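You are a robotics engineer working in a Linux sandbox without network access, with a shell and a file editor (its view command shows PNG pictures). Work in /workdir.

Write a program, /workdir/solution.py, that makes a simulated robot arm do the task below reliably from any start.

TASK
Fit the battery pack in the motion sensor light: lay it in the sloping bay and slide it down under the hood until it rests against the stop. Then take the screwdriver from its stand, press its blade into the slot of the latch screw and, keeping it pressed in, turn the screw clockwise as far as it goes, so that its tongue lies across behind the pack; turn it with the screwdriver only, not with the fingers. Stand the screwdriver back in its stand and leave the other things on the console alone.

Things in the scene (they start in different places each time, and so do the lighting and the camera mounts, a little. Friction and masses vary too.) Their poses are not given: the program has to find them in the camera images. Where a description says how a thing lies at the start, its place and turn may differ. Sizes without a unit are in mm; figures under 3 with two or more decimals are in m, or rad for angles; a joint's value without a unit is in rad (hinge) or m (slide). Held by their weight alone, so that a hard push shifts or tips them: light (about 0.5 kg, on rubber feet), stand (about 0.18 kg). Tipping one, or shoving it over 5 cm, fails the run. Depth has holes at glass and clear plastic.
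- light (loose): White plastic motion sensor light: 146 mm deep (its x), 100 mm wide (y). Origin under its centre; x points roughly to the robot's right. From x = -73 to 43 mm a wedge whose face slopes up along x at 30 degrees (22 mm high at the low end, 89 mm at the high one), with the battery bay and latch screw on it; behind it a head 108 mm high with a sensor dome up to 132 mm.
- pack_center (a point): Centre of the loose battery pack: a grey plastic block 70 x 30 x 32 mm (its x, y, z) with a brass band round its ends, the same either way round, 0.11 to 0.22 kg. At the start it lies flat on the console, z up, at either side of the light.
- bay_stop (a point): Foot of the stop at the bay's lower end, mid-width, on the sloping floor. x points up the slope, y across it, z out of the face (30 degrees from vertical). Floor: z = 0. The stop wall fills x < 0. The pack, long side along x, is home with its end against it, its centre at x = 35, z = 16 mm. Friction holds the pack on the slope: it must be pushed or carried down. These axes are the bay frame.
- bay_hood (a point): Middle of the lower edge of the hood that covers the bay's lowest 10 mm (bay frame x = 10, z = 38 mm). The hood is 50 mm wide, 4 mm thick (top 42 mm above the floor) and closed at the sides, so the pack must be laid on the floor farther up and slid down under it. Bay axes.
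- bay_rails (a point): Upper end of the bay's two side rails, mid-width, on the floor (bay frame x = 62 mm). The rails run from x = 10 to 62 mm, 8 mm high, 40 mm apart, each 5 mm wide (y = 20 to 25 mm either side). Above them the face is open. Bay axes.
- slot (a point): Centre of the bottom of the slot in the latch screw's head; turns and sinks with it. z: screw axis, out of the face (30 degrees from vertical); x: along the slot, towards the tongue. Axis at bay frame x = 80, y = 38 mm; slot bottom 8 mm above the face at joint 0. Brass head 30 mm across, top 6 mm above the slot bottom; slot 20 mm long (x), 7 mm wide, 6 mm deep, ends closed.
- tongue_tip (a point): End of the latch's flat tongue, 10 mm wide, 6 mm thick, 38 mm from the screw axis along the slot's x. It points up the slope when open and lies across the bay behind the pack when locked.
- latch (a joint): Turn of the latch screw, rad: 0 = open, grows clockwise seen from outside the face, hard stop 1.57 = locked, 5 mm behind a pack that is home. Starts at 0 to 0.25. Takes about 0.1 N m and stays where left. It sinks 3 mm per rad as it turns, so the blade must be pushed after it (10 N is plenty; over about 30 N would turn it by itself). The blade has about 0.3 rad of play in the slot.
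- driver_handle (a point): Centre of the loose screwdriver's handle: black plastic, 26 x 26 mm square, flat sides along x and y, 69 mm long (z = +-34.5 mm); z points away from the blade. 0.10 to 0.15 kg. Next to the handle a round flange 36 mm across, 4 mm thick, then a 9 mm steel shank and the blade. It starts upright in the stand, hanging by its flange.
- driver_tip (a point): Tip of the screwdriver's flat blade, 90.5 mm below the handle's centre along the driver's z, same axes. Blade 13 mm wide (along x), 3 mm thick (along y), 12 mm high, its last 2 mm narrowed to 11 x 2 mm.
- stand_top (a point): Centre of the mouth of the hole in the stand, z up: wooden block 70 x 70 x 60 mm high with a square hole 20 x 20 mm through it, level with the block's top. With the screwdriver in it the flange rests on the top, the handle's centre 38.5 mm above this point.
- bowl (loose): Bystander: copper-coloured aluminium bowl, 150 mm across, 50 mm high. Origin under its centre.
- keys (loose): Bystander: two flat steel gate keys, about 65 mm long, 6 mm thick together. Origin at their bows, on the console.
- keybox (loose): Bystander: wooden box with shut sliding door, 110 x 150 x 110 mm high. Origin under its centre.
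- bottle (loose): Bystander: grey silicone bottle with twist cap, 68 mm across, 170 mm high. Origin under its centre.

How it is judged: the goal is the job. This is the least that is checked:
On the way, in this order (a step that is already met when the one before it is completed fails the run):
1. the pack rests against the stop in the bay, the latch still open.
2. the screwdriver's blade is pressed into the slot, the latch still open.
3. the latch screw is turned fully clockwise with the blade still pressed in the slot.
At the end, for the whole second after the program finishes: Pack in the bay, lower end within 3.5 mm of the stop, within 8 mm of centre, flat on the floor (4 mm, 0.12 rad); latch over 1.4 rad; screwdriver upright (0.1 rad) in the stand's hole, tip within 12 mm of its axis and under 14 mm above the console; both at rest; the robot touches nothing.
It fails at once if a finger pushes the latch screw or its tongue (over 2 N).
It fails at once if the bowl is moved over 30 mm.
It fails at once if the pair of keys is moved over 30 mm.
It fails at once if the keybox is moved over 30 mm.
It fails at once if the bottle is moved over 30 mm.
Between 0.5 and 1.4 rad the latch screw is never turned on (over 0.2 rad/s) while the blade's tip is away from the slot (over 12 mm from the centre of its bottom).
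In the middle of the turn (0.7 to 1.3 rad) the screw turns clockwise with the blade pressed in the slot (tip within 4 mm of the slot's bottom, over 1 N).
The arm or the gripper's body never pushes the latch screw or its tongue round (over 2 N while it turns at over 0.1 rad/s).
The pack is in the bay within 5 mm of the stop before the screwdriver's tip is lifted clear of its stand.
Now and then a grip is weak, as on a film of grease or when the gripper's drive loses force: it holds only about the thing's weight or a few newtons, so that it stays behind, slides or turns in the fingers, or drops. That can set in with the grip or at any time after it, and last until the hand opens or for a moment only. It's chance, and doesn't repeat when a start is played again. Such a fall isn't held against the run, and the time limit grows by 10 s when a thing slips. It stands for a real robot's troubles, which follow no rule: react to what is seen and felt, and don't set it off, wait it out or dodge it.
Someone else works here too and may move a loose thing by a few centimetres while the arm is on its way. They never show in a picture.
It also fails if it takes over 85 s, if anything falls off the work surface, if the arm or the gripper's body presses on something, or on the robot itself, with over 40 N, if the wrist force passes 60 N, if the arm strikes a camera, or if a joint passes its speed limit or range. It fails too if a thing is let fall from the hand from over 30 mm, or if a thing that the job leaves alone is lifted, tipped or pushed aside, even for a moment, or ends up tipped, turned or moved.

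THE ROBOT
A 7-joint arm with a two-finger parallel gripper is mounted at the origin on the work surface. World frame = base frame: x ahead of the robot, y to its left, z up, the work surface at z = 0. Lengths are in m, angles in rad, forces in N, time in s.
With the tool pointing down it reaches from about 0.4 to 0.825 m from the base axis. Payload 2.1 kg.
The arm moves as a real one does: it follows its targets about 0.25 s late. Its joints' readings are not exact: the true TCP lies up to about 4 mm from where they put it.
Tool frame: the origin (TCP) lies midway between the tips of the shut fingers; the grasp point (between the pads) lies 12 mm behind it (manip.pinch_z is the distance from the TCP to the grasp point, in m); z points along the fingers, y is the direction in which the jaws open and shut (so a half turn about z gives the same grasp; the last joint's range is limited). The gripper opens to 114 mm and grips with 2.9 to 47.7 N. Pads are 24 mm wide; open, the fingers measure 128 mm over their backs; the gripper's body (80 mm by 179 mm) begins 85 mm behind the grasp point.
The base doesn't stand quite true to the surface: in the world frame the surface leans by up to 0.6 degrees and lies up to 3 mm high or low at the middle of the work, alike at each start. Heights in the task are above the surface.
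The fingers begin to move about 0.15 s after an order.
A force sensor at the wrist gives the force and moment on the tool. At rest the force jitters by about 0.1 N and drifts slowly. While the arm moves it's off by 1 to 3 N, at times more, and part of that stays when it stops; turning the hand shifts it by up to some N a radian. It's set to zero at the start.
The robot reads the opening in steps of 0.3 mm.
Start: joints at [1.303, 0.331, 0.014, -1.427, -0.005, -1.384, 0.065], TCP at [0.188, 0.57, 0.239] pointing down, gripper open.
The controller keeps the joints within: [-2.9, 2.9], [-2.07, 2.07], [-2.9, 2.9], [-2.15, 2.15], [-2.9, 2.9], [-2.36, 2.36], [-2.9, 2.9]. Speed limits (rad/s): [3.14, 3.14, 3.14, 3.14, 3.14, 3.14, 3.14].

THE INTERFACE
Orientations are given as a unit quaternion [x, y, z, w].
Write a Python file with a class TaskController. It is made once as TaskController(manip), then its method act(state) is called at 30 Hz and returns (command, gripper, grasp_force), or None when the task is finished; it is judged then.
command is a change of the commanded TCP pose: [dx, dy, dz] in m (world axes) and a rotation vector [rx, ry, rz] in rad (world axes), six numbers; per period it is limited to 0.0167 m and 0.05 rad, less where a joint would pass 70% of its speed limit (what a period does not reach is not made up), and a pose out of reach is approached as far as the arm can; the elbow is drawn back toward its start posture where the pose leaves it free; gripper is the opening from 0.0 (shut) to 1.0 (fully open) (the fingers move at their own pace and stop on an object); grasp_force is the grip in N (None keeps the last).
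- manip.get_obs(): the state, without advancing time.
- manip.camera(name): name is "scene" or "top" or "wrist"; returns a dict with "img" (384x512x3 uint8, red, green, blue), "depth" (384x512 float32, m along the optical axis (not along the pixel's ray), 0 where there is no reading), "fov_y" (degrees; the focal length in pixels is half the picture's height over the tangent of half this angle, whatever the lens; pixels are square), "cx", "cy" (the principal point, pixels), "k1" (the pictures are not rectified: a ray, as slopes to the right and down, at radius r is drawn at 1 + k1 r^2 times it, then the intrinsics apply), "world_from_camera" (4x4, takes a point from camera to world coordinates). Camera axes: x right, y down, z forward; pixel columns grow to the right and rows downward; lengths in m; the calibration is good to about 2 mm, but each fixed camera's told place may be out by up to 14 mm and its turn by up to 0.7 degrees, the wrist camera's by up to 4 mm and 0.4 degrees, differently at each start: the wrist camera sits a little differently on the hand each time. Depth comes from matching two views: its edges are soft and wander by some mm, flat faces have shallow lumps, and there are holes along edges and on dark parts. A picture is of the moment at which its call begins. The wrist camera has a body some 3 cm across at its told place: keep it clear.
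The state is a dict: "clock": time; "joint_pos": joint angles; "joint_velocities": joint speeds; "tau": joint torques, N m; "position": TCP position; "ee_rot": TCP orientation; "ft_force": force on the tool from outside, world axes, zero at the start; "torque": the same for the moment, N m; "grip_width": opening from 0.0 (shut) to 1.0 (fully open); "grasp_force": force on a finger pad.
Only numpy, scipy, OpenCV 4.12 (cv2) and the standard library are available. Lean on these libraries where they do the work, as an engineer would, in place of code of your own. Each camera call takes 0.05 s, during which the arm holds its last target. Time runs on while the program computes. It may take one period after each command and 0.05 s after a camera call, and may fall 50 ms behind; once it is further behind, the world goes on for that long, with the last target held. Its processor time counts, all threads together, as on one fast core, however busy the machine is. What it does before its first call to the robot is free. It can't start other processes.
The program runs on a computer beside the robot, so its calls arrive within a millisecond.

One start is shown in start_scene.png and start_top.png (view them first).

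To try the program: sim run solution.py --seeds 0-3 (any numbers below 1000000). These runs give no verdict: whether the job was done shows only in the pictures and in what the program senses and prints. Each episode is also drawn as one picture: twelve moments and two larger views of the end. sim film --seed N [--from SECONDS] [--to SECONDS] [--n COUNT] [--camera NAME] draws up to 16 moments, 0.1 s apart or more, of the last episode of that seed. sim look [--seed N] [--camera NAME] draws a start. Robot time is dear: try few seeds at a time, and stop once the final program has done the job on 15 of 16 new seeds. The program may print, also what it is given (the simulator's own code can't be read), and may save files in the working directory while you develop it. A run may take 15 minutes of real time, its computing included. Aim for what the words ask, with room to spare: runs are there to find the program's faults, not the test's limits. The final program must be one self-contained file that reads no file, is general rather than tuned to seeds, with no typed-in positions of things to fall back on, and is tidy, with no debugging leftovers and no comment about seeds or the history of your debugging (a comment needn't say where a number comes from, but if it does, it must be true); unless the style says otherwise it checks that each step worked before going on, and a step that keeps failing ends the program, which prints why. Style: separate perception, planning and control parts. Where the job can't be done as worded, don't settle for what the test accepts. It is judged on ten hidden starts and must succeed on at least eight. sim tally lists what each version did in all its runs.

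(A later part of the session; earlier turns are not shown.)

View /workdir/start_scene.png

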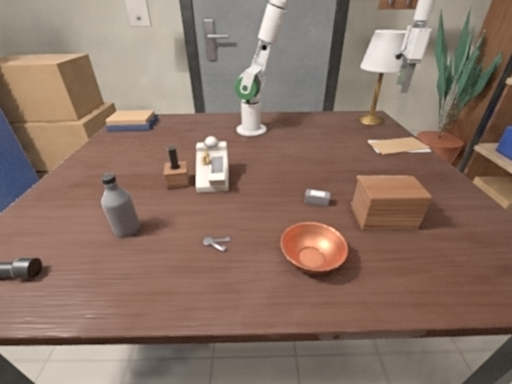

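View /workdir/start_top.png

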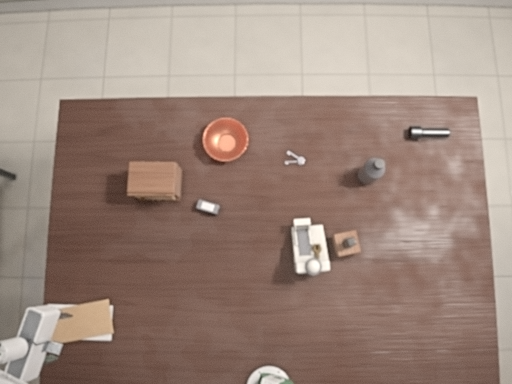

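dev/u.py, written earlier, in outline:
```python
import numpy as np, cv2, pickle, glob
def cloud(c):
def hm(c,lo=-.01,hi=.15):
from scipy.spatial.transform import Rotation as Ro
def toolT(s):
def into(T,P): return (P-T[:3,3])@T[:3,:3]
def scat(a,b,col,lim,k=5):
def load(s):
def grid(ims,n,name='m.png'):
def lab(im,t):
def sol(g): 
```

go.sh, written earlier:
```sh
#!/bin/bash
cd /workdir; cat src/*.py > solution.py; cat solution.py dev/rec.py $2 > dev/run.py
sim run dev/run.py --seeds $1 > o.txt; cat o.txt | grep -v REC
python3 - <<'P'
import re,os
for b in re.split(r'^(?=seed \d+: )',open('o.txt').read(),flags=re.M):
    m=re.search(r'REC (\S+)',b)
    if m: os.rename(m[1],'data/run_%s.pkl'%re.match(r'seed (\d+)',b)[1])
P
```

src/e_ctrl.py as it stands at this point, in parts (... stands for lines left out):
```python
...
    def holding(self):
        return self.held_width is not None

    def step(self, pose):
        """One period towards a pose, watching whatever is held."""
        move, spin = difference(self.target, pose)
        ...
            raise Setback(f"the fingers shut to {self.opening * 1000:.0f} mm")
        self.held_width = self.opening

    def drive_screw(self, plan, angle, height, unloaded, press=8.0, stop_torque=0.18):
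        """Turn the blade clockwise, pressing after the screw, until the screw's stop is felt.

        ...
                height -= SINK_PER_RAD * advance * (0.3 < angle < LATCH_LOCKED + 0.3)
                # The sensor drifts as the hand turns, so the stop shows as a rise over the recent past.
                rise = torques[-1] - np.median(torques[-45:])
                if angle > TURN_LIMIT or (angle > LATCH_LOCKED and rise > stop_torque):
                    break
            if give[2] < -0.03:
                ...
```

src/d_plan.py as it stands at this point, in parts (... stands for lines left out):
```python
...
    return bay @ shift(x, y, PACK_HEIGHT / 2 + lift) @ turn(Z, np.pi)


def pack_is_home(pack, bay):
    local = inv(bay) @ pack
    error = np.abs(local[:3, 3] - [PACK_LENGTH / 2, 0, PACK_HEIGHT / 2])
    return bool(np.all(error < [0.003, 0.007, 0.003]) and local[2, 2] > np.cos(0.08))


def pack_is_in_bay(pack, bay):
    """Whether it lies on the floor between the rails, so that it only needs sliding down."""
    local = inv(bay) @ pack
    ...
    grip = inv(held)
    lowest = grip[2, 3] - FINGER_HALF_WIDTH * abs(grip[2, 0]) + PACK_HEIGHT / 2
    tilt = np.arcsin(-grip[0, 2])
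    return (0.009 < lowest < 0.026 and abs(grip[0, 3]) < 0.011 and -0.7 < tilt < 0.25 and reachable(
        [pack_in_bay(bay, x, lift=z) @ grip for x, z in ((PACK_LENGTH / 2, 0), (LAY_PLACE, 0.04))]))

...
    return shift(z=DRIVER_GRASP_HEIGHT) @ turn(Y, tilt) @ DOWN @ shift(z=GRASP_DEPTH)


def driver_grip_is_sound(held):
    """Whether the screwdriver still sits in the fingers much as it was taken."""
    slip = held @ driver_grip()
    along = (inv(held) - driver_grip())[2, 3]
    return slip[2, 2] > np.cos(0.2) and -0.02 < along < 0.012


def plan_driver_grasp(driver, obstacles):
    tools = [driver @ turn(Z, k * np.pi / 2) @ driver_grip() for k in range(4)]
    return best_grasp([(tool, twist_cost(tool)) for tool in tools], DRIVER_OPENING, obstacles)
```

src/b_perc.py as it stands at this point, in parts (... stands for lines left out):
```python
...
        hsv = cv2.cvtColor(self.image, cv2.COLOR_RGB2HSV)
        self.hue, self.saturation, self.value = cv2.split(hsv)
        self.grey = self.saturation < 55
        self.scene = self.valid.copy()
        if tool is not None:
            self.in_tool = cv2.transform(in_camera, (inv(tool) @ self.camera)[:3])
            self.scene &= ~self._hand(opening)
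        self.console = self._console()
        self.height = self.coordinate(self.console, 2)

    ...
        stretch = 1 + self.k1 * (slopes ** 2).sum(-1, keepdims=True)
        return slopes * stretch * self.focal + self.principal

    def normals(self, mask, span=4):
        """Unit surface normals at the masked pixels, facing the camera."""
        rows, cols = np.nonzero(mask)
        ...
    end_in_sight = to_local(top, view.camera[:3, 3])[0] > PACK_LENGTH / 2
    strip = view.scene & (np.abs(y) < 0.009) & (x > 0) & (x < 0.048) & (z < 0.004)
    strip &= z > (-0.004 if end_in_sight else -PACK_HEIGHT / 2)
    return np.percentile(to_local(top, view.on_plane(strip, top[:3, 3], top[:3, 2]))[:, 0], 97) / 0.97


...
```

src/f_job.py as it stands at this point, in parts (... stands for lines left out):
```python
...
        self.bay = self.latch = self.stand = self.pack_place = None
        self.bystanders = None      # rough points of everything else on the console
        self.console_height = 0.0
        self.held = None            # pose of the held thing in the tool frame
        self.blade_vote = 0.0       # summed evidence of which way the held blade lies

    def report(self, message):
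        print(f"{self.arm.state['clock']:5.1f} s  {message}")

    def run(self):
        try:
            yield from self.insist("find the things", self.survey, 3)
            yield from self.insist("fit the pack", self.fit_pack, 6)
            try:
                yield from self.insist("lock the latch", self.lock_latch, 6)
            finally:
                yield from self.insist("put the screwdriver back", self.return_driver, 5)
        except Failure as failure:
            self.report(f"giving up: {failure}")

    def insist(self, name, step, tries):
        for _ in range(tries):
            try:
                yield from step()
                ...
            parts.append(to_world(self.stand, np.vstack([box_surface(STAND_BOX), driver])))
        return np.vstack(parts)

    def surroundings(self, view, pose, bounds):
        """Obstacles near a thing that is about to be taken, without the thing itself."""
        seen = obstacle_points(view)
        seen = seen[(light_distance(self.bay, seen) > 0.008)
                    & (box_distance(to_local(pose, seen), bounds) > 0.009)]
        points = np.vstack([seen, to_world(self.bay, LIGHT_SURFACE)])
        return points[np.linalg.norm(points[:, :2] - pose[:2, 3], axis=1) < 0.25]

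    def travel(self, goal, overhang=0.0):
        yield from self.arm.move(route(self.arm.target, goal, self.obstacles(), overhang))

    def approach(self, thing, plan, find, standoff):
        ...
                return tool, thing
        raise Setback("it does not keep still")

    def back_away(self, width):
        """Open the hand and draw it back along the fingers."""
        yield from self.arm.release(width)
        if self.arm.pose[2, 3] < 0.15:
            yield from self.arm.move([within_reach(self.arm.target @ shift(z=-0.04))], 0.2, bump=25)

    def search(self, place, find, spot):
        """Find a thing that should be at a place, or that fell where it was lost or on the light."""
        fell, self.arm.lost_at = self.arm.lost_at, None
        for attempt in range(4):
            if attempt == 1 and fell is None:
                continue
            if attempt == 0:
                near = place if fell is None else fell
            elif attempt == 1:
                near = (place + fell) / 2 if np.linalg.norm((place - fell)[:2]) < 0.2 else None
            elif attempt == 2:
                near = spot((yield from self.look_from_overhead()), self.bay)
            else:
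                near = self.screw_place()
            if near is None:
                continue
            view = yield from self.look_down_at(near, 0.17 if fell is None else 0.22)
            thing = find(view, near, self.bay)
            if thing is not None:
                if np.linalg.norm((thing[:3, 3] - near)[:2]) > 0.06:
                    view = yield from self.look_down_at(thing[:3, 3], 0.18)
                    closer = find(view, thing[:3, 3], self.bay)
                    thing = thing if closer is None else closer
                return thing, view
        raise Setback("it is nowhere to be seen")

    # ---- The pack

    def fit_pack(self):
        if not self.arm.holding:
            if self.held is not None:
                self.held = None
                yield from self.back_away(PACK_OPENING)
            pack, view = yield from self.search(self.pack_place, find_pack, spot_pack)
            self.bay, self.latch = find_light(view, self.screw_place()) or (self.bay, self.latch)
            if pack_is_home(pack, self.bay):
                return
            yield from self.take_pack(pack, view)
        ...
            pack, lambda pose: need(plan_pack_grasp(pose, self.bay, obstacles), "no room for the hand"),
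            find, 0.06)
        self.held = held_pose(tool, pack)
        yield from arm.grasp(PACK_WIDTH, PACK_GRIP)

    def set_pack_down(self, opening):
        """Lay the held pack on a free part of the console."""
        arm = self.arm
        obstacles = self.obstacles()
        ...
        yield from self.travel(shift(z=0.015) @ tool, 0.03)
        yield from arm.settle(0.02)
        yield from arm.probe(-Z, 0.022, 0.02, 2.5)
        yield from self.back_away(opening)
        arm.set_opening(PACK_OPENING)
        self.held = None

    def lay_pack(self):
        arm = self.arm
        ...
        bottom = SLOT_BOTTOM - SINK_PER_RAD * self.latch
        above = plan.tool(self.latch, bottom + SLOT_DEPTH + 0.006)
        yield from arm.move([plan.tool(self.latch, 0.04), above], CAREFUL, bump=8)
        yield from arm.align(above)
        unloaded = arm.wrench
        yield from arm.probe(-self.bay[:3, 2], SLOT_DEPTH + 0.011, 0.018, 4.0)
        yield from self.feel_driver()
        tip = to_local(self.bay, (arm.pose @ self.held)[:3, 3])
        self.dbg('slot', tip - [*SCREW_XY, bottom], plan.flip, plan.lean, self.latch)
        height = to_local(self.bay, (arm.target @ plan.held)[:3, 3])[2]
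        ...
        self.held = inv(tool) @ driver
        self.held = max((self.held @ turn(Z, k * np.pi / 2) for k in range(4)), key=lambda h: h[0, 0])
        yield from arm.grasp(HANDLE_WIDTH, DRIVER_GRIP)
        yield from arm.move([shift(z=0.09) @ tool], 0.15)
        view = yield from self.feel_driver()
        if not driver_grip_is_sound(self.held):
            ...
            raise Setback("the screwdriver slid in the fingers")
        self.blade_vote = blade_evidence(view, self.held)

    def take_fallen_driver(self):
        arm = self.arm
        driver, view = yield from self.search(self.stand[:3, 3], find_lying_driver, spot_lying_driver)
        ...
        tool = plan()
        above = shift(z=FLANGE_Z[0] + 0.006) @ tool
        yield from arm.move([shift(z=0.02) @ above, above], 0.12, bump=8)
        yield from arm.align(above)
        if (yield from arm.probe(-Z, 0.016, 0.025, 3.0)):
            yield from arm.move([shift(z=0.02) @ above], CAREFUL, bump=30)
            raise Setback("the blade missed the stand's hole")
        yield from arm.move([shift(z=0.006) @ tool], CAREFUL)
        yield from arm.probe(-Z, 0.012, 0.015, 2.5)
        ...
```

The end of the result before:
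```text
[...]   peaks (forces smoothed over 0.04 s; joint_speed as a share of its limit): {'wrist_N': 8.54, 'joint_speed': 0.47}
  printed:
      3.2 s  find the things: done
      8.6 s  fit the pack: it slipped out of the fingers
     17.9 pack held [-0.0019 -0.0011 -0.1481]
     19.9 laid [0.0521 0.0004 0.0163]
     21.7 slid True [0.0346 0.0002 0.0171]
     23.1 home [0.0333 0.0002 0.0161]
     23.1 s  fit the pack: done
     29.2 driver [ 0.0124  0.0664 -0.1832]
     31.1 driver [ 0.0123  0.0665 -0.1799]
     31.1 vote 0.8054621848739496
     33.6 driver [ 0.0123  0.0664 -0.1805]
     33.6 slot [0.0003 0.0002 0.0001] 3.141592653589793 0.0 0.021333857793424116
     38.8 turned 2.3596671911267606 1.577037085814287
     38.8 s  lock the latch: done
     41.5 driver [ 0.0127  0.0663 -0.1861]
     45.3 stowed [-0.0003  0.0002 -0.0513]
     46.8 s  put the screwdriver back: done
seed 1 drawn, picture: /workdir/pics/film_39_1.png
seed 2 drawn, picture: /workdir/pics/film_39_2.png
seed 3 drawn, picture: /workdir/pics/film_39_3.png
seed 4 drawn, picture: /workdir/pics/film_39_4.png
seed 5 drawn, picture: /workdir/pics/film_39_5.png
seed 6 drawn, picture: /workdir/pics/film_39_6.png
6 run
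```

```bash
cd /workdir; cat > dev/tq.py <<'E'
from u import *
import sys
sol(globals())
ims=[]
for sd in sys.argv[1:]:
    S,P=load(sd)
    k=[i for i,s in enumerate(S) if 'drive_screw' in s[2]]
    if not k: continue
    t0=S[k[0]][0]['clock'];j=[p for p in P if p[2]['clock']<=t0][-1][3];B=j['bay'];h=j['held']
    w0=np.mean([np.r_[s[0]['ft_force'],s[0]['torque']] for s in S[k[0]-60:k[0]-45]],0)
    im=np.zeros((500,520,3),np.uint8);rows=[]
    for i in range(k[0]-10,k[-1]+30):
        st=S[i][0];w=np.r_[st['ft_force'],st['torque']]-w0;M=toolT(st);D=inv(B)@M@h
        lever=(M@h)[:3,3]-(M@shift(z=-.19))[:3,3]
        rows.append([*(w[:3]@B[:3,:3]),((w[3:]-np.cross(lever,w[:3]))@B[:3,2])*50,(D[2,3]-.008)*2000-5,(D[0,3]-.08)*2000,(D[1,3]-.038)*2000,np.arctan2(-D[1,0],D[0,0])])
    r=np.array(rows);r[:,7]=(np.unwrap(r[:,7])-r[0,7])*5
    for y in range(-15,16,5): cv2.line(im,(0,250-y*16),(520,250-y*16),(70,70,70) if y else (160,160,160))
    for c,col in enumerate([(0,0,160),(0,130,0),(255,100,0),(0,255,255),(255,255,255),(150,150,255),(150,255,150),(255,0,255)]):
        cv2.polylines(im,[np.c_[np.arange(len(r))*3,250-r[:,c]*16].astype(int)],False,col)
    ims.append(lab(im,sd+' yellow=torque(5=0.1Nm) blue=Fz white=z mag=angle'))
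grid(ims,3,'m2.png')
E
python3 dev/tq.py 1 2 3 4 5 6; python3 - <<'E'
import sys;sys.path.insert(0,'dev')
from u import *
ims=[]
for s,a,b in((4,3,15),(6,3,11)):
    S,P=load(s);ims+=[lab(p[1]['img'][...,::-1],f"{s}:{i} t={p[2]['clock']:.1f}") for i,p in list(enumerate(P))[a:b]]
    last=None
    for st,T,n,g,_ in S:
        k=(round(st['grasp_force']/5),g)
        if k!=last and st['clock']<26: print(s,round(st['clock'],2),round(st['grasp_force'],1),round(st['grip_width']*114,1),round(g,2),st['position'].round(3),n[2:4]);last=k
grid(ims,4)
E
```

View /workdir/m.png

View /workdir/m2.png

```text
4 0.0 0.0 114.1 0.4 [0.187 0.572 0.236] ['survey', 'look_down_at']
4 6.22 0.0 45.9 0.0 [ 0.573 -0.201  0.016] ['fit_pack', 'take_pack']
4 6.55 35.0 30.1 0.0 [ 0.572 -0.201  0.013] ['fit_pack', 'take_pack']
4 9.27 14.1 30.1 0.0 [ 0.681 -0.092  0.099] ['fit_pack', 'lay_pack']
4 9.3 11.0 30.1 0.0 [ 0.679 -0.094  0.097] ['fit_pack', 'lay_pack']
4 9.33 35.0 30.1 0.0 [ 0.678 -0.096  0.095] ['fit_pack', 'lay_pack']
4 14.52 35.0 30.1 0.4 [ 0.553 -0.243  0.017] ['fit_pack', 'lay_pack']
4 14.68 0.0 30.4 0.4 [ 0.553 -0.243  0.016] ['fit_pack', 'lay_pack']
4 18.35 0.0 45.9 0.0 [ 0.549 -0.241  0.015] ['fit_pack', 'take_pack']
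4 18.68 34.8 30.1 0.0 [ 0.549 -0.241  0.014] ['fit_pack', 'take_pack']
4 18.88 14.8 30.1 0.0 [ 0.549 -0.241  0.014] ['fit_pack', 'lay_pack']
4 18.92 5.1 30.1 0.0 [ 0.549 -0.241  0.014] ['fit_pack', 'lay_pack']
4 19.18 0.0 24.2 0.0 [ 0.545 -0.24   0.04 ] ['fit_pack', 'lay_pack']
4 19.22 0.0 15.2 0.4 [ 0.546 -0.241  0.049] ['fit_pack', 'back_away']
4 23.02 0.0 45.9 0.0 [ 0.548 -0.242  0.015] ['fit_pack', 'take_pack']
4 23.35 34.9 30.1 0.0 [ 0.548 -0.242  0.014] ['fit_pack', 'take_pack']
6 0.0 0.0 114.1 0.4 [0.187 0.572 0.236] ['survey', 'look_down_at']
6 7.72 0.0 45.9 0.0 [0.482 0.353 0.018] ['fit_pack', 'take_pack']
6 8.05 35.0 30.1 0.0 [0.482 0.353 0.016] ['fit_pack', 'take_pack']
6 8.25 19.7 30.1 0.0 [0.482 0.353 0.016] ['fit_pack', 'lay_pack']
6 8.28 7.1 30.1 0.0 [0.482 0.353 0.016] ['fit_pack', 'lay_pack']
6 8.52 0.0 24.6 0.0 [0.48  0.351 0.035] ['fit_pack', 'lay_pack']
6 8.55 0.0 15.5 0.4 [0.481 0.351 0.043] ['fit_pack', 'back_away']
6 14.28 0.0 45.9 0.0 [0.479 0.351 0.018] ['fit_pack', 'take_pack']
6 14.62 35.0 30.1 0.0 [0.479 0.351 0.016] ['fit_pack', 'take_pack']
6 21.73 35.0 30.1 0.35 [0.671 0.08  0.062] ['fit_pack', 'slide_pack_home']
6 21.9 0.0 30.4 0.35 [0.671 0.08  0.062] ['fit_pack', 'slide_pack_home']
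6 22.7 0.0 40.1 0.4 [0.683 0.068 0.125] ['fit_pack', 'slide_pack_home']
6 23.07 0.0 45.9 0.49 [0.678 0.06  0.147] ['lock_latch', 'take_driver']
```

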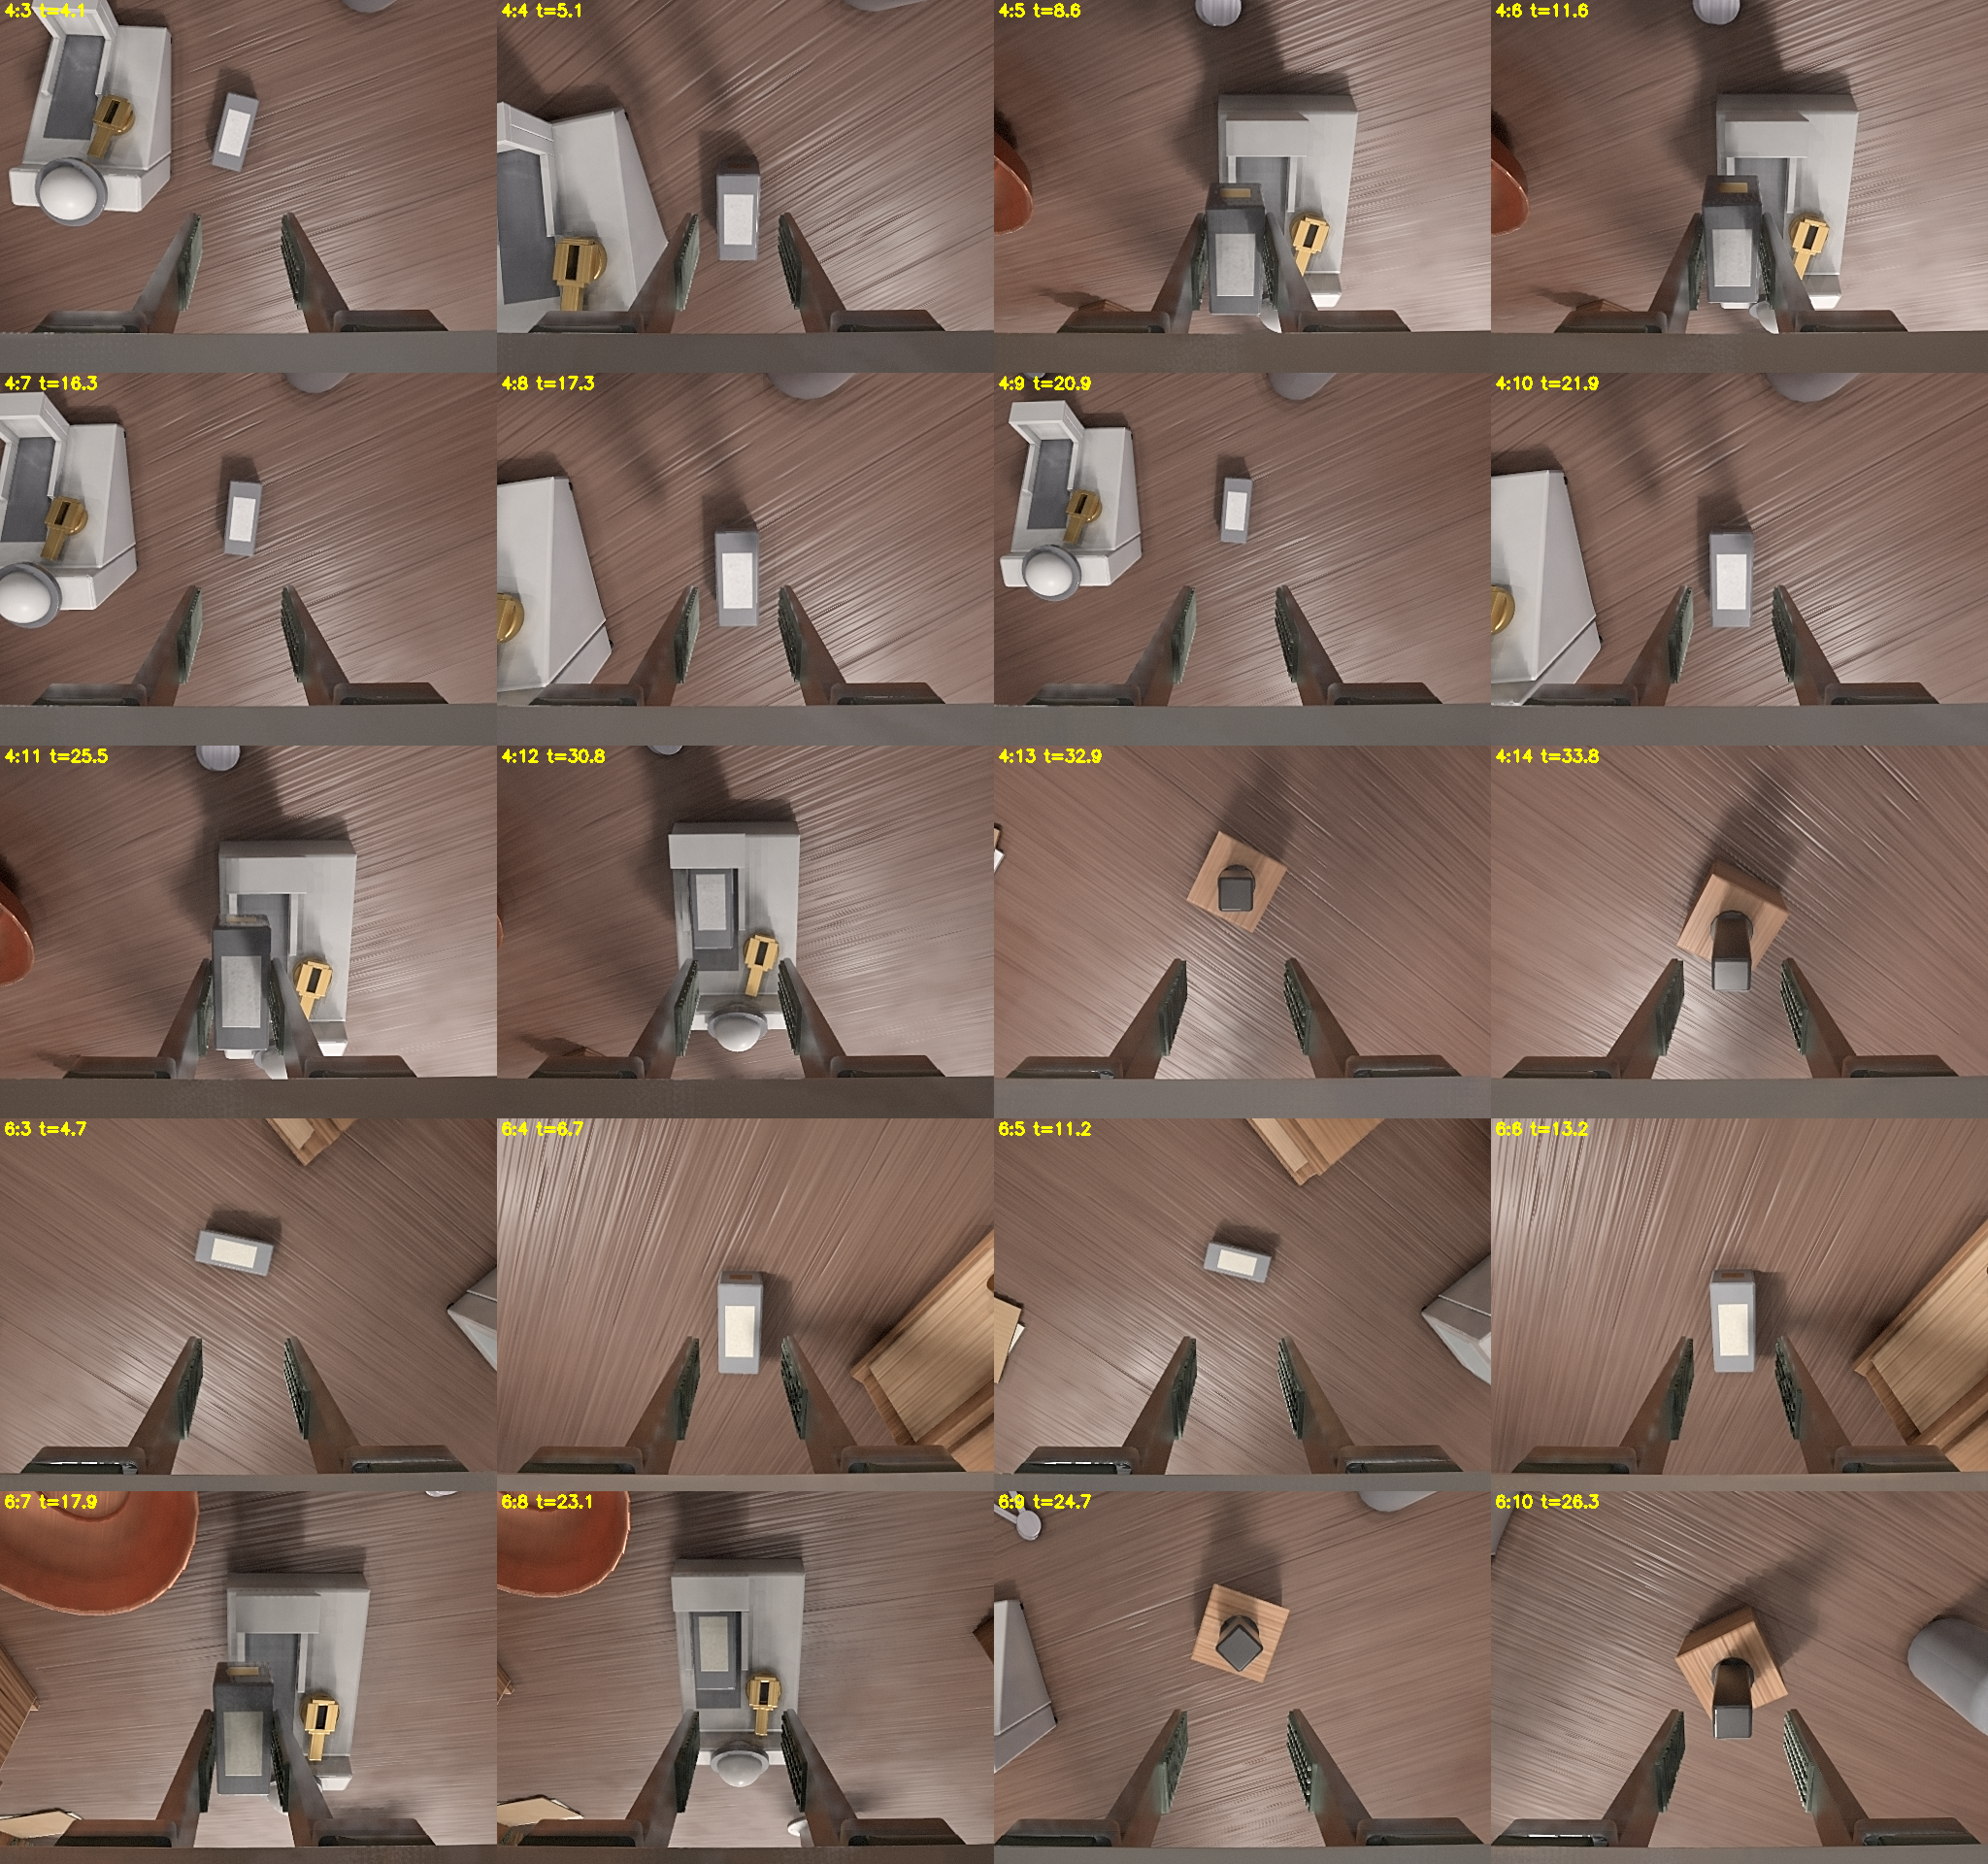

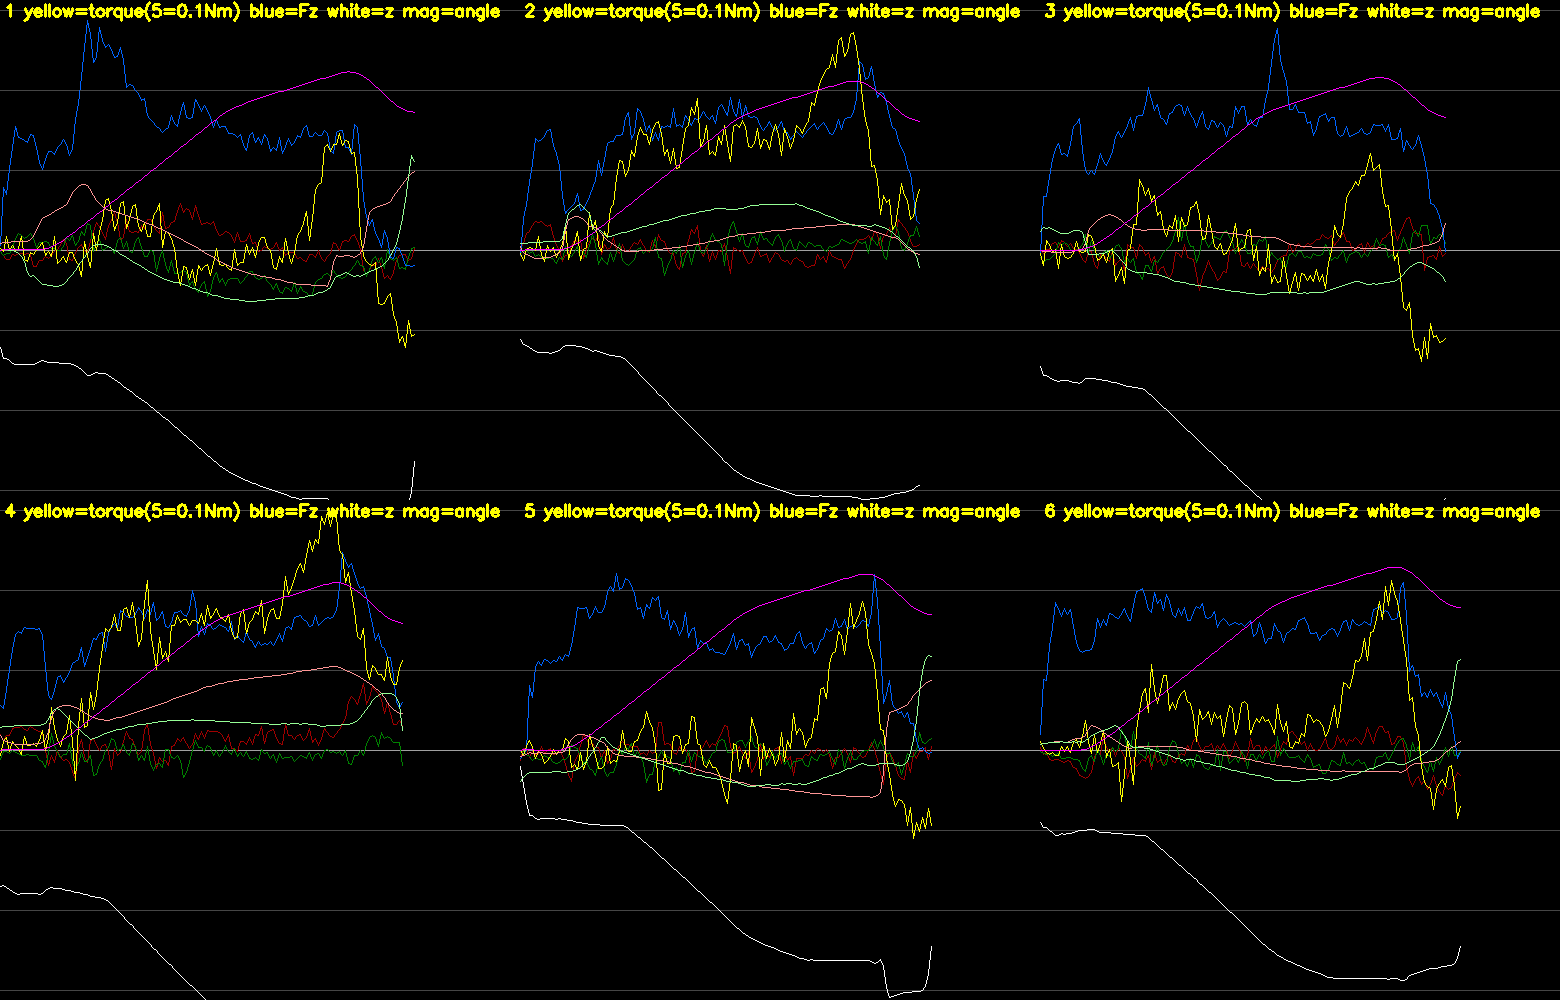

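```bash
cd /workdir; cat > dev/ed.py <<'E'
class F:
    def __init__(s,n): s.n='src/'+n; s.s=open(s.n).read()
    def rep(s,a,b):
        assert s.s.count(a)==1,(s.s.count(a),a); s.s=s.s.replace(a,b); s.w()
    def cut(s,a,b,new):
        i=s.s.index(a); j=s.s.index(b,i) if b else len(s.s); s.s=s.s[:i]+new+s.s[j:]; s.w()
    def w(s): open(s.n,'w').write(s.s)
E
python3 - <<'E'
import sys;sys.path.insert(0,'dev')
from ed import F
f=F('e_ctrl.py')
f.rep("stop_torque=0.18","stop_torque=0.11")
f.rep("(angle > LATCH_LOCKED and rise > stop_torque)","(angle > LATCH_LOCKED + 0.4 and rise > stop_torque)")
f.rep('''    def step(self''','''    @property
    def grip_is_weak(self):
        return self.state["grasp_force"] < 0.7 * self.grip_force

    def step(self''')
f=F('d_plan.py')
f.cut("def pack_is_home","def pack_is_in_bay",'''def pack_is_home(pack, bay):
    local = inv(bay) @ pack
    gap, aside, lift = local[:3, 3] - [PACK_LENGTH / 2, 0, PACK_HEIGHT / 2]
    return -0.006 < gap < 0.002 and abs(aside) < 0.007 and abs(lift) < 0.003 and local[2, 2] > np.cos(0.08)


''')
f.rep("-0.7 < tilt < 0.25","-0.7 < tilt < 0.28")
f.cut("def driver_grip_is_sound","def plan_driver_grasp",'''def driver_grip_is_sound(held):
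    """Whether the screwdriver still sits in the fingers well enough to work with."""
    grip = inv(held)
    tilt, slid = np.arcsin(-grip[0, 2]), (grip - driver_grip())[2, 3]
    return 0.05 < tilt < 0.4 and -0.02 < slid < 0.018


''')
f=F('b_perc.py')
f.rep('''    def normals(self''','''    def misses(self, points):
        """Which world points are outside the picture or behind the hand."""
        cols, rows = np.round(self.project(points)).astype(int).T
        height, width = self.depth.shape
        inside = (rows >= 0) & (rows < height) & (cols >= 0) & (cols < width)
        return ~inside | self.hand[rows.clip(0, height - 1), cols.clip(0, width - 1)]

    def normals(self''')
f.rep('''        self.scene = self.valid.copy()
''','''        self.hand = np.zeros_like(self.valid)
''')
f.rep('''            self.scene &= ~self._hand(opening)
''','''            self.hand = self._hand(opening)
        self.scene = self.valid & ~self.hand
''')
f.rep('''    return np.percentile(to_local(top, view.on_plane(strip, top[:3, 3], top[:3, 2]))[:, 0], 97) / 0.97''',
'''    along = to_local(top, view.on_plane(strip, top[:3, 3], top[:3, 2]))[:, 0]
    return np.percentile(along, 97) / 0.97 if len(along) else PACK_LENGTH / 2''')
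f=F('f_job.py')
f.cut("    def run(self)","    def insist",'''    def run(self):
        try:
            yield from self.insist("find the things", self.survey, 3)
            yield from self.insist("fit the pack", self.fit_pack, 7)
            try:
                yield from self.insist("lock the latch", self.lock_latch, 6)
            except Failure as failure:
                self.report(f"giving up: {failure}")
            yield from self.insist("put the screwdriver back", self.return_driver, 5)
        except Failure as failure:
            self.report(f"giving up: {failure}")

''')
f.cut("    def surroundings","    def travel",'''    def surroundings(self, view, pose, bounds):
        """Obstacles near a thing that is about to be taken, without the thing itself."""
        known = self.obstacles()
        points = np.vstack([obstacle_points(view), known[view.misses(known)]])
        points = points[(light_distance(self.bay, points) > 0.008)
                        & (box_distance(to_local(pose, points), bounds) > 0.009)]
        points = np.vstack([points, to_world(self.bay, LIGHT_SURFACE)])
        return points[np.linalg.norm(points[:, :2] - pose[:2, 3], axis=1) < 0.3]

''')
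f.cut("    def search(","    # ---- The pack",'''    def search(self, place, find, spot):
        """Look for a thing where it was last known to be, then anywhere, then on the light."""
        fell, self.arm.lost_at = self.arm.lost_at, None
        height = 0.17 if fell is None or fell[2] < 0.08 else 0.23
        for near in (place if fell is None else fell, None, self.screw_place()):
            if near is None:
                near = spot((yield from self.look_from_overhead()), self.bay)
            if near is None:
                continue
            view = yield from self.look_down_at(near, height)
            self.bay, self.latch = find_light(view, self.screw_place()) or (self.bay, self.latch)
            thing = find(view, near, self.bay)
            if thing is not None and np.linalg.norm((thing[:3, 3] - near)[:2]) > 0.06:
                view = yield from self.look_down_at(thing[:3, 3], 0.18)
                thing = find(view, thing[:3, 3], self.bay)
            if thing is not None:
                return thing, view
        raise Setback("it is nowhere to be seen")

    def check_grasp(self, tool, find, lift, opening):
        """Lift a thing a little and, if it does not come along firmly, put it back and let go."""
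        arm = self.arm
        yield from arm.move([shift(z=lift) @ tool], 0.1)
        held = find((yield from self.look()), self.held)
        self.dbg('check', None if held is None else (held-self.held)[[0, 2, 0], [3, 3, 2]], arm.state['grasp_force'])
        if held is not None and not arm.grip_is_weak:
            move, spin = difference(self.held, held)
            if np.linalg.norm(move) < 0.007 and np.linalg.norm(spin) < 0.1:
                self.held = held
                return
        yield from arm.probe(-Z, lift, 0.025, 2.5)
        yield from self.let_go(opening)
        raise Setback("the grip on it was weak")

''')
f.rep('''    def back_away(self, width):
        """Open the hand and draw it back along the fingers."""
''','''    def let_go(self, width):
        """Open the hand and draw it back along the fingers."""
        self.held = None
''')
f.rep('''                self.held = None
                yield from self.back_away(PACK_OPENING)
''','''                yield from self.let_go(PACK_OPENING)
            self.arm.set_opening(PACK_OPENING)
''')
f.rep('''            self.bay, self.latch = find_light(view, self.screw_place()) or (self.bay, self.latch)
            if pack_is_home''','''            if pack_is_home''')
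f.rep('''        yield from self.back_away(opening)
        arm.set_opening(PACK_OPENING)
        self.held = None
''','''        yield from self.let_go(opening)
''')
f.rep('''            self.held = None
            yield from self.back_away(DRIVER_OPENING)''','''            yield from self.let_go(DRIVER_OPENING)''')
f.rep('''        yield from arm.grasp(PACK_WIDTH, PACK_GRIP)
''','''        yield from arm.grasp(PACK_WIDTH, PACK_GRIP)
        if light_distance(self.bay, pack[:3, 3]) > 0.025 or pack[2, 3] < 0.03:
            yield from self.check_grasp(tool, find_held_pack, 0.015, PACK_OPENING)
''')
f.cut("        yield from arm.move([shift(z=0.09) @ tool], 0.15)","    def take_fallen",'''        yield from self.check_grasp(tool, find_held_driver, 0.03, DRIVER_OPENING)
        yield from arm.move([shift(z=0.09) @ tool], 0.2)
        self.blade_vote = blade_evidence((yield from self.feel_driver()), self.held)

''')
f.rep('''        yield from arm.align(above)
        if (yield from arm.probe(-Z, 0.016''','''        yield from arm.align(above)
        yield from self.feel_driver()
        if np.linalg.norm(to_local(self.stand, (arm.pose @ self.held)[:3, 3])[:2]) > 0.003:
            raise Setback("the screwdriver turned in the fingers")
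        if (yield from arm.probe(-Z, 0.016''')
E
cat > dev/drop.py <<'E'


# forced drop for testing the recovery: opens the fingers briefly at a chosen moment
_B2 = TaskController
class TaskController(_B2):
    WHERE, DELAY = _os.environ.get('X', 'WHERE_'), DELAY_
    t0 = None
    def act(s, st):
        r = super().act(st)
        if r is None: return r
        g = s.steps; names = []
        while g is not None and hasattr(g, 'gi_code'): names.append(g.gi_code.co_name); g = g.gi_yieldfrom
        if s.t0 is None and s.WHERE in names: s.t0 = st['clock'] + s.DELAY
        if s.t0 is not None and s.t0 < st['clock'] < s.t0 + 0.12: return r[0], 0.42, r[2]
        return r
E
cat > dev/drop.sh <<'E'
#!/bin/bash
cd /workdir; sed "s/_os.environ.get('X', 'WHERE_')/'$2'/; s/DELAY_/$3/" dev/drop.py > /tmp/d.py; dev/go.sh $1 /tmp/d.py
E
chmod +x dev/drop.sh; dev/go.sh 7-12
```

```text
seed 7: ran (41.9 s)
  peaks (forces smoothed over 0.04 s; joint_speed as a share of its limit): {'wrist_N': 10.34, 'joint_speed': 0.48}
  printed:
      3.5 s  find the things: done
      7.8 check [-0.0008 -0.0004  0.0008] 34.9920129776001
      9.9 pack held [-0.0007  0.0005  0.2954]
     11.9 laid [0.0519 0.0001 0.0161]
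     13.7 slid True [0.0362 0.0002 0.0164]
     15.1 home [0.0346 0.0003 0.0159]
     15.1 s  fit the pack: done
     20.7 check [-0.0021 -0.0002  0.001 ] 44.67503070831299
     21.6 driver [ 0.0112  0.0668 -0.1648]
     24.9 driver [ 0.0122  0.0667 -0.1756]
     24.9 vote 0.7479344372797517
     27.7 driver [ 0.0116  0.0667 -0.1716]
     27.7 slot [-0.001   0.0003 -0.0005] 0 0.0 0.20273521605882738
     32.7 turned 2.3610685493921637 1.5641421077191398
     32.7 s  lock the latch: done
     35.2 driver [ 0.0115  0.0667 -0.1697]
     36.7 driver [ 0.0116  0.0667 -0.1706]
     39.1 stowed [-0.      0.0002 -0.0518]
     40.5 s  put the screwdriver back: done
seed 8: ran (41.17 s)
  peaks (forces smoothed over 0.04 s; joint_speed as a share of its limit): {'wrist_N': 12.38, 'joint_speed': 0.49}; upsets: ['pack was moved 16 mm at 4.1 s']
  printed:
      2.9 s  find the things: done
      9.0 check [ 0.0015 -0.0011 -0.0023] 34.97885763645172
     11.6 pack held [-0.0007  0.0018  0.5645]
     13.7 laid [0.0504 0.0002 0.0159]
     15.3 slid True [0.0365 0.0003 0.0156]
     16.6 home [0.0357 0.     0.0157]
     16.6 s  fit the pack: done
     21.9 check [-0.0022 -0.0013 -0.0035] 44.97682571411133
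     22.8 driver [ 0.0118  0.0655 -0.1763]
     24.6 driver [ 0.0114  0.0656 -0.171 ]
     24.6 vote 0.8417461924040872
     27.1 driver [ 0.0118  0.0655 -0.1754]
     27.1 slot [ 0.0004  0.0001 -0.0012] 3.141592653589793 0.0 0.16853765090534223
     32.1 turned 2.356870984238679 1.5592640751559914
     32.1 s  lock the latch: done
     34.5 driver [ 0.0113  0.0655 -0.1706]
     35.9 driver [ 0.0116  0.0656 -0.1737]
     38.3 stowed [-0.001   0.0009 -0.0527]
     39.8 s  put the screwdriver back: done
seed 9: ran (55.9 s)
  peaks (forces smoothed over 0.04 s; joint_speed as a share of its limit): {'wrist_N': 11.15, 'joint_speed': 0.5}; upsets: ['pack was moved 22 mm at 4.1 s']
  printed:
      3.4 s  find the things: done
      8.6 check [-0.0022  0.0131 -0.0015] 2.8549396991729736
     10.3 s  fit the pack: the grip on it was weak
     16.0 check [-0.0026  0.013   0.0007] 6.2290287762880325
     17.7 s  fit the pack: the grip on it was weak
     23.4 check [-0.0021 -0.0003  0.0017] 34.99718427658081
     26.0 pack held [-0.002  -0.0033  0.0018]
     28.0 laid [0.0522 0.     0.0162]
     29.8 slid True [0.0354 0.     0.0169]
     31.1 home [ 0.0344 -0.0001  0.016 ]
     31.1 s  fit the pack: done
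     36.2 check [-0.0027 -0.0011 -0.005 ] 44.786744713783264
     37.1 driver [ 0.0108  0.0658 -0.1739]
     39.1 driver [ 0.011   0.0658 -0.1725]
     39.1 vote 0.668674089068826
     41.9 driver [ 0.0111  0.0657 -0.1758]
     41.9 slot [ 0.0001 -0.0001  0.0001] 3.141592653589793 0.0 0.16139266189474855
     46.8 turned 2.3263926618947517 1.575763553318894
     46.8 s  lock the latch: done
     49.1 driver [ 0.0109  0.0658 -0.1749]
     50.7 driver [ 0.0109  0.0657 -0.1756]
     53.0 stowed [-0.0003  0.0004 -0.0515]
     54.5 s  put the screwdriver back: done
seed 10: ran (48.98 s)
  peaks (forces smoothed over 0.04 s; joint_speed as a share of its limit): {'wrist_N': 11.26, 'joint_speed': 0.36}
  printed:
      3.2 s  find the things: done
      7.8 check [-0.0009 -0.0011 -0.0003] 34.91613686084747
      9.8 pack held [-0.0006 -0.004   0.0009]
     11.8 laid [0.0518 0.001  0.0163]
     14.0 slid True [ 0.0347 -0.0013  0.0167]
     15.4 home [ 0.0336 -0.0016  0.016 ]
     15.4 s  fit the pack: done
     21.0 check [ 0.0018  0.0279 -0.0007] 3.0802596732974052
     23.4 s  lock the latch: the grip on it was weak
     28.8 check [-0.0029 -0.0005 -0.0024] 44.9786639213562
     29.7 driver [ 0.011   0.0663 -0.1758]
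     31.5 driver [ 0.0112  0.0664 -0.1772]
     31.5 vote -1.2814340942562592
     34.0 driver [ 0.0108  0.0664 -0.173 ]
     34.0 slot [0.0001 0.0008 0.0005] 0 0.0 0.17970098604385232
     39.0 turned 2.356367652710522 1.556047803770439
     39.0 s  lock the latch: done
     41.2 driver [ 0.0108  0.0663 -0.1747]
     43.8 driver [ 0.011   0.0665 -0.1752]
     46.1 stowed [ 0.0003 -0.0005 -0.0513]
     47.6 s  put the screwdriver back: done
seed 11: ran (42.17 s)
  peaks (forces smoothed over 0.04 s; joint_speed as a share of its limit): {'wrist_N': 11.46, 'joint_speed': 0.48}
  printed:
      3.2 s  find the things: done
      9.2 check [-0.0001 -0.0015 -0.0036] 34.97233986854553
     12.3 pack held [-0.0007 -0.001   0.2927]
     14.3 laid [0.0523 0.0007 0.0164]
     16.0 slid True [0.0367 0.0006 0.0165]
     17.4 home [0.0348 0.0013 0.016 ]
     17.4 s  fit the pack: done
     23.8 check [-0.0026 -0.0017 -0.0094] 44.96829628944397
     24.6 driver [ 0.0104  0.0652 -0.1736]
     26.3 driver [ 0.0109  0.0652 -0.1779]
     26.3 vote -1.247527329515877
     28.8 driver [ 0.0102  0.0652 -0.1702]
     28.8 slot [0.0005 0.0018 0.0004] 0 0.0 0.08992080795544366
     33.9 turned 2.3565874746221134 1.5747544738587722
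     33.9 s  lock the latch: done
     35.6 driver [ 0.0106  0.0652 -0.1766]
     37.1 driver [ 0.0108  0.0652 -0.1772]
     39.3 stowed [-0.0006  0.0009 -0.0511]
     40.8 s  put the screwdriver back: done
seed 12: ran (43.0 s)
  peaks (forces smoothed over 0.04 s; joint_speed as a share of its limit): {'wrist_N': 11.25, 'joint_speed': 0.43}
  printed:
      3.2 s  find the things: done
      7.9 check [-0.0015 -0.001  -0.0002] 34.99717175960541
     10.4 pack held [-0.0011 -0.0039 -0.0008]
     12.5 laid [0.052  0.0006 0.0155]
     14.3 slid True [ 0.0356 -0.0016  0.0158]
     15.8 home [ 0.0337 -0.0017  0.0158]
     15.8 s  fit the pack: done
     22.1 check [-0.0021  0.0001  0.0025] 44.94375228881836
     23.0 driver [ 0.0118  0.0668 -0.1691]
     25.4 driver [ 0.012   0.0669 -0.172 ]
     25.4 vote -1.250269523617007
     27.9 driver [ 0.0123  0.0669 -0.1744]
     27.9 slot [ 0.      0.0001 -0.0011] 0 0.0 0.21774167300699743
     32.9 turned 2.3527416730070003 1.5608178767439655
     32.9 s  lock the latch: done
     35.4 driver [ 0.0122  0.0667 -0.1737]
     37.7 driver [ 0.0115  0.0669 -0.1667]
     40.1 stowed [-0.001  -0.0004 -0.0528]
     41.6 s  put the screwdriver back: done
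seed 7 drawn, picture: /workdir/pics/film_45_7.png
seed 8 drawn, picture: /workdir/pics/film_45_8.png
seed 9 drawn, picture: /workdir/pics/film_45_9.png
seed 10 drawn, picture: /workdir/pics/film_45_10.png
seed 11 drawn, picture: /workdir/pics/film_45_11.png
seed 12 drawn, picture: /workdir/pics/film_45_12.png
6 run
```

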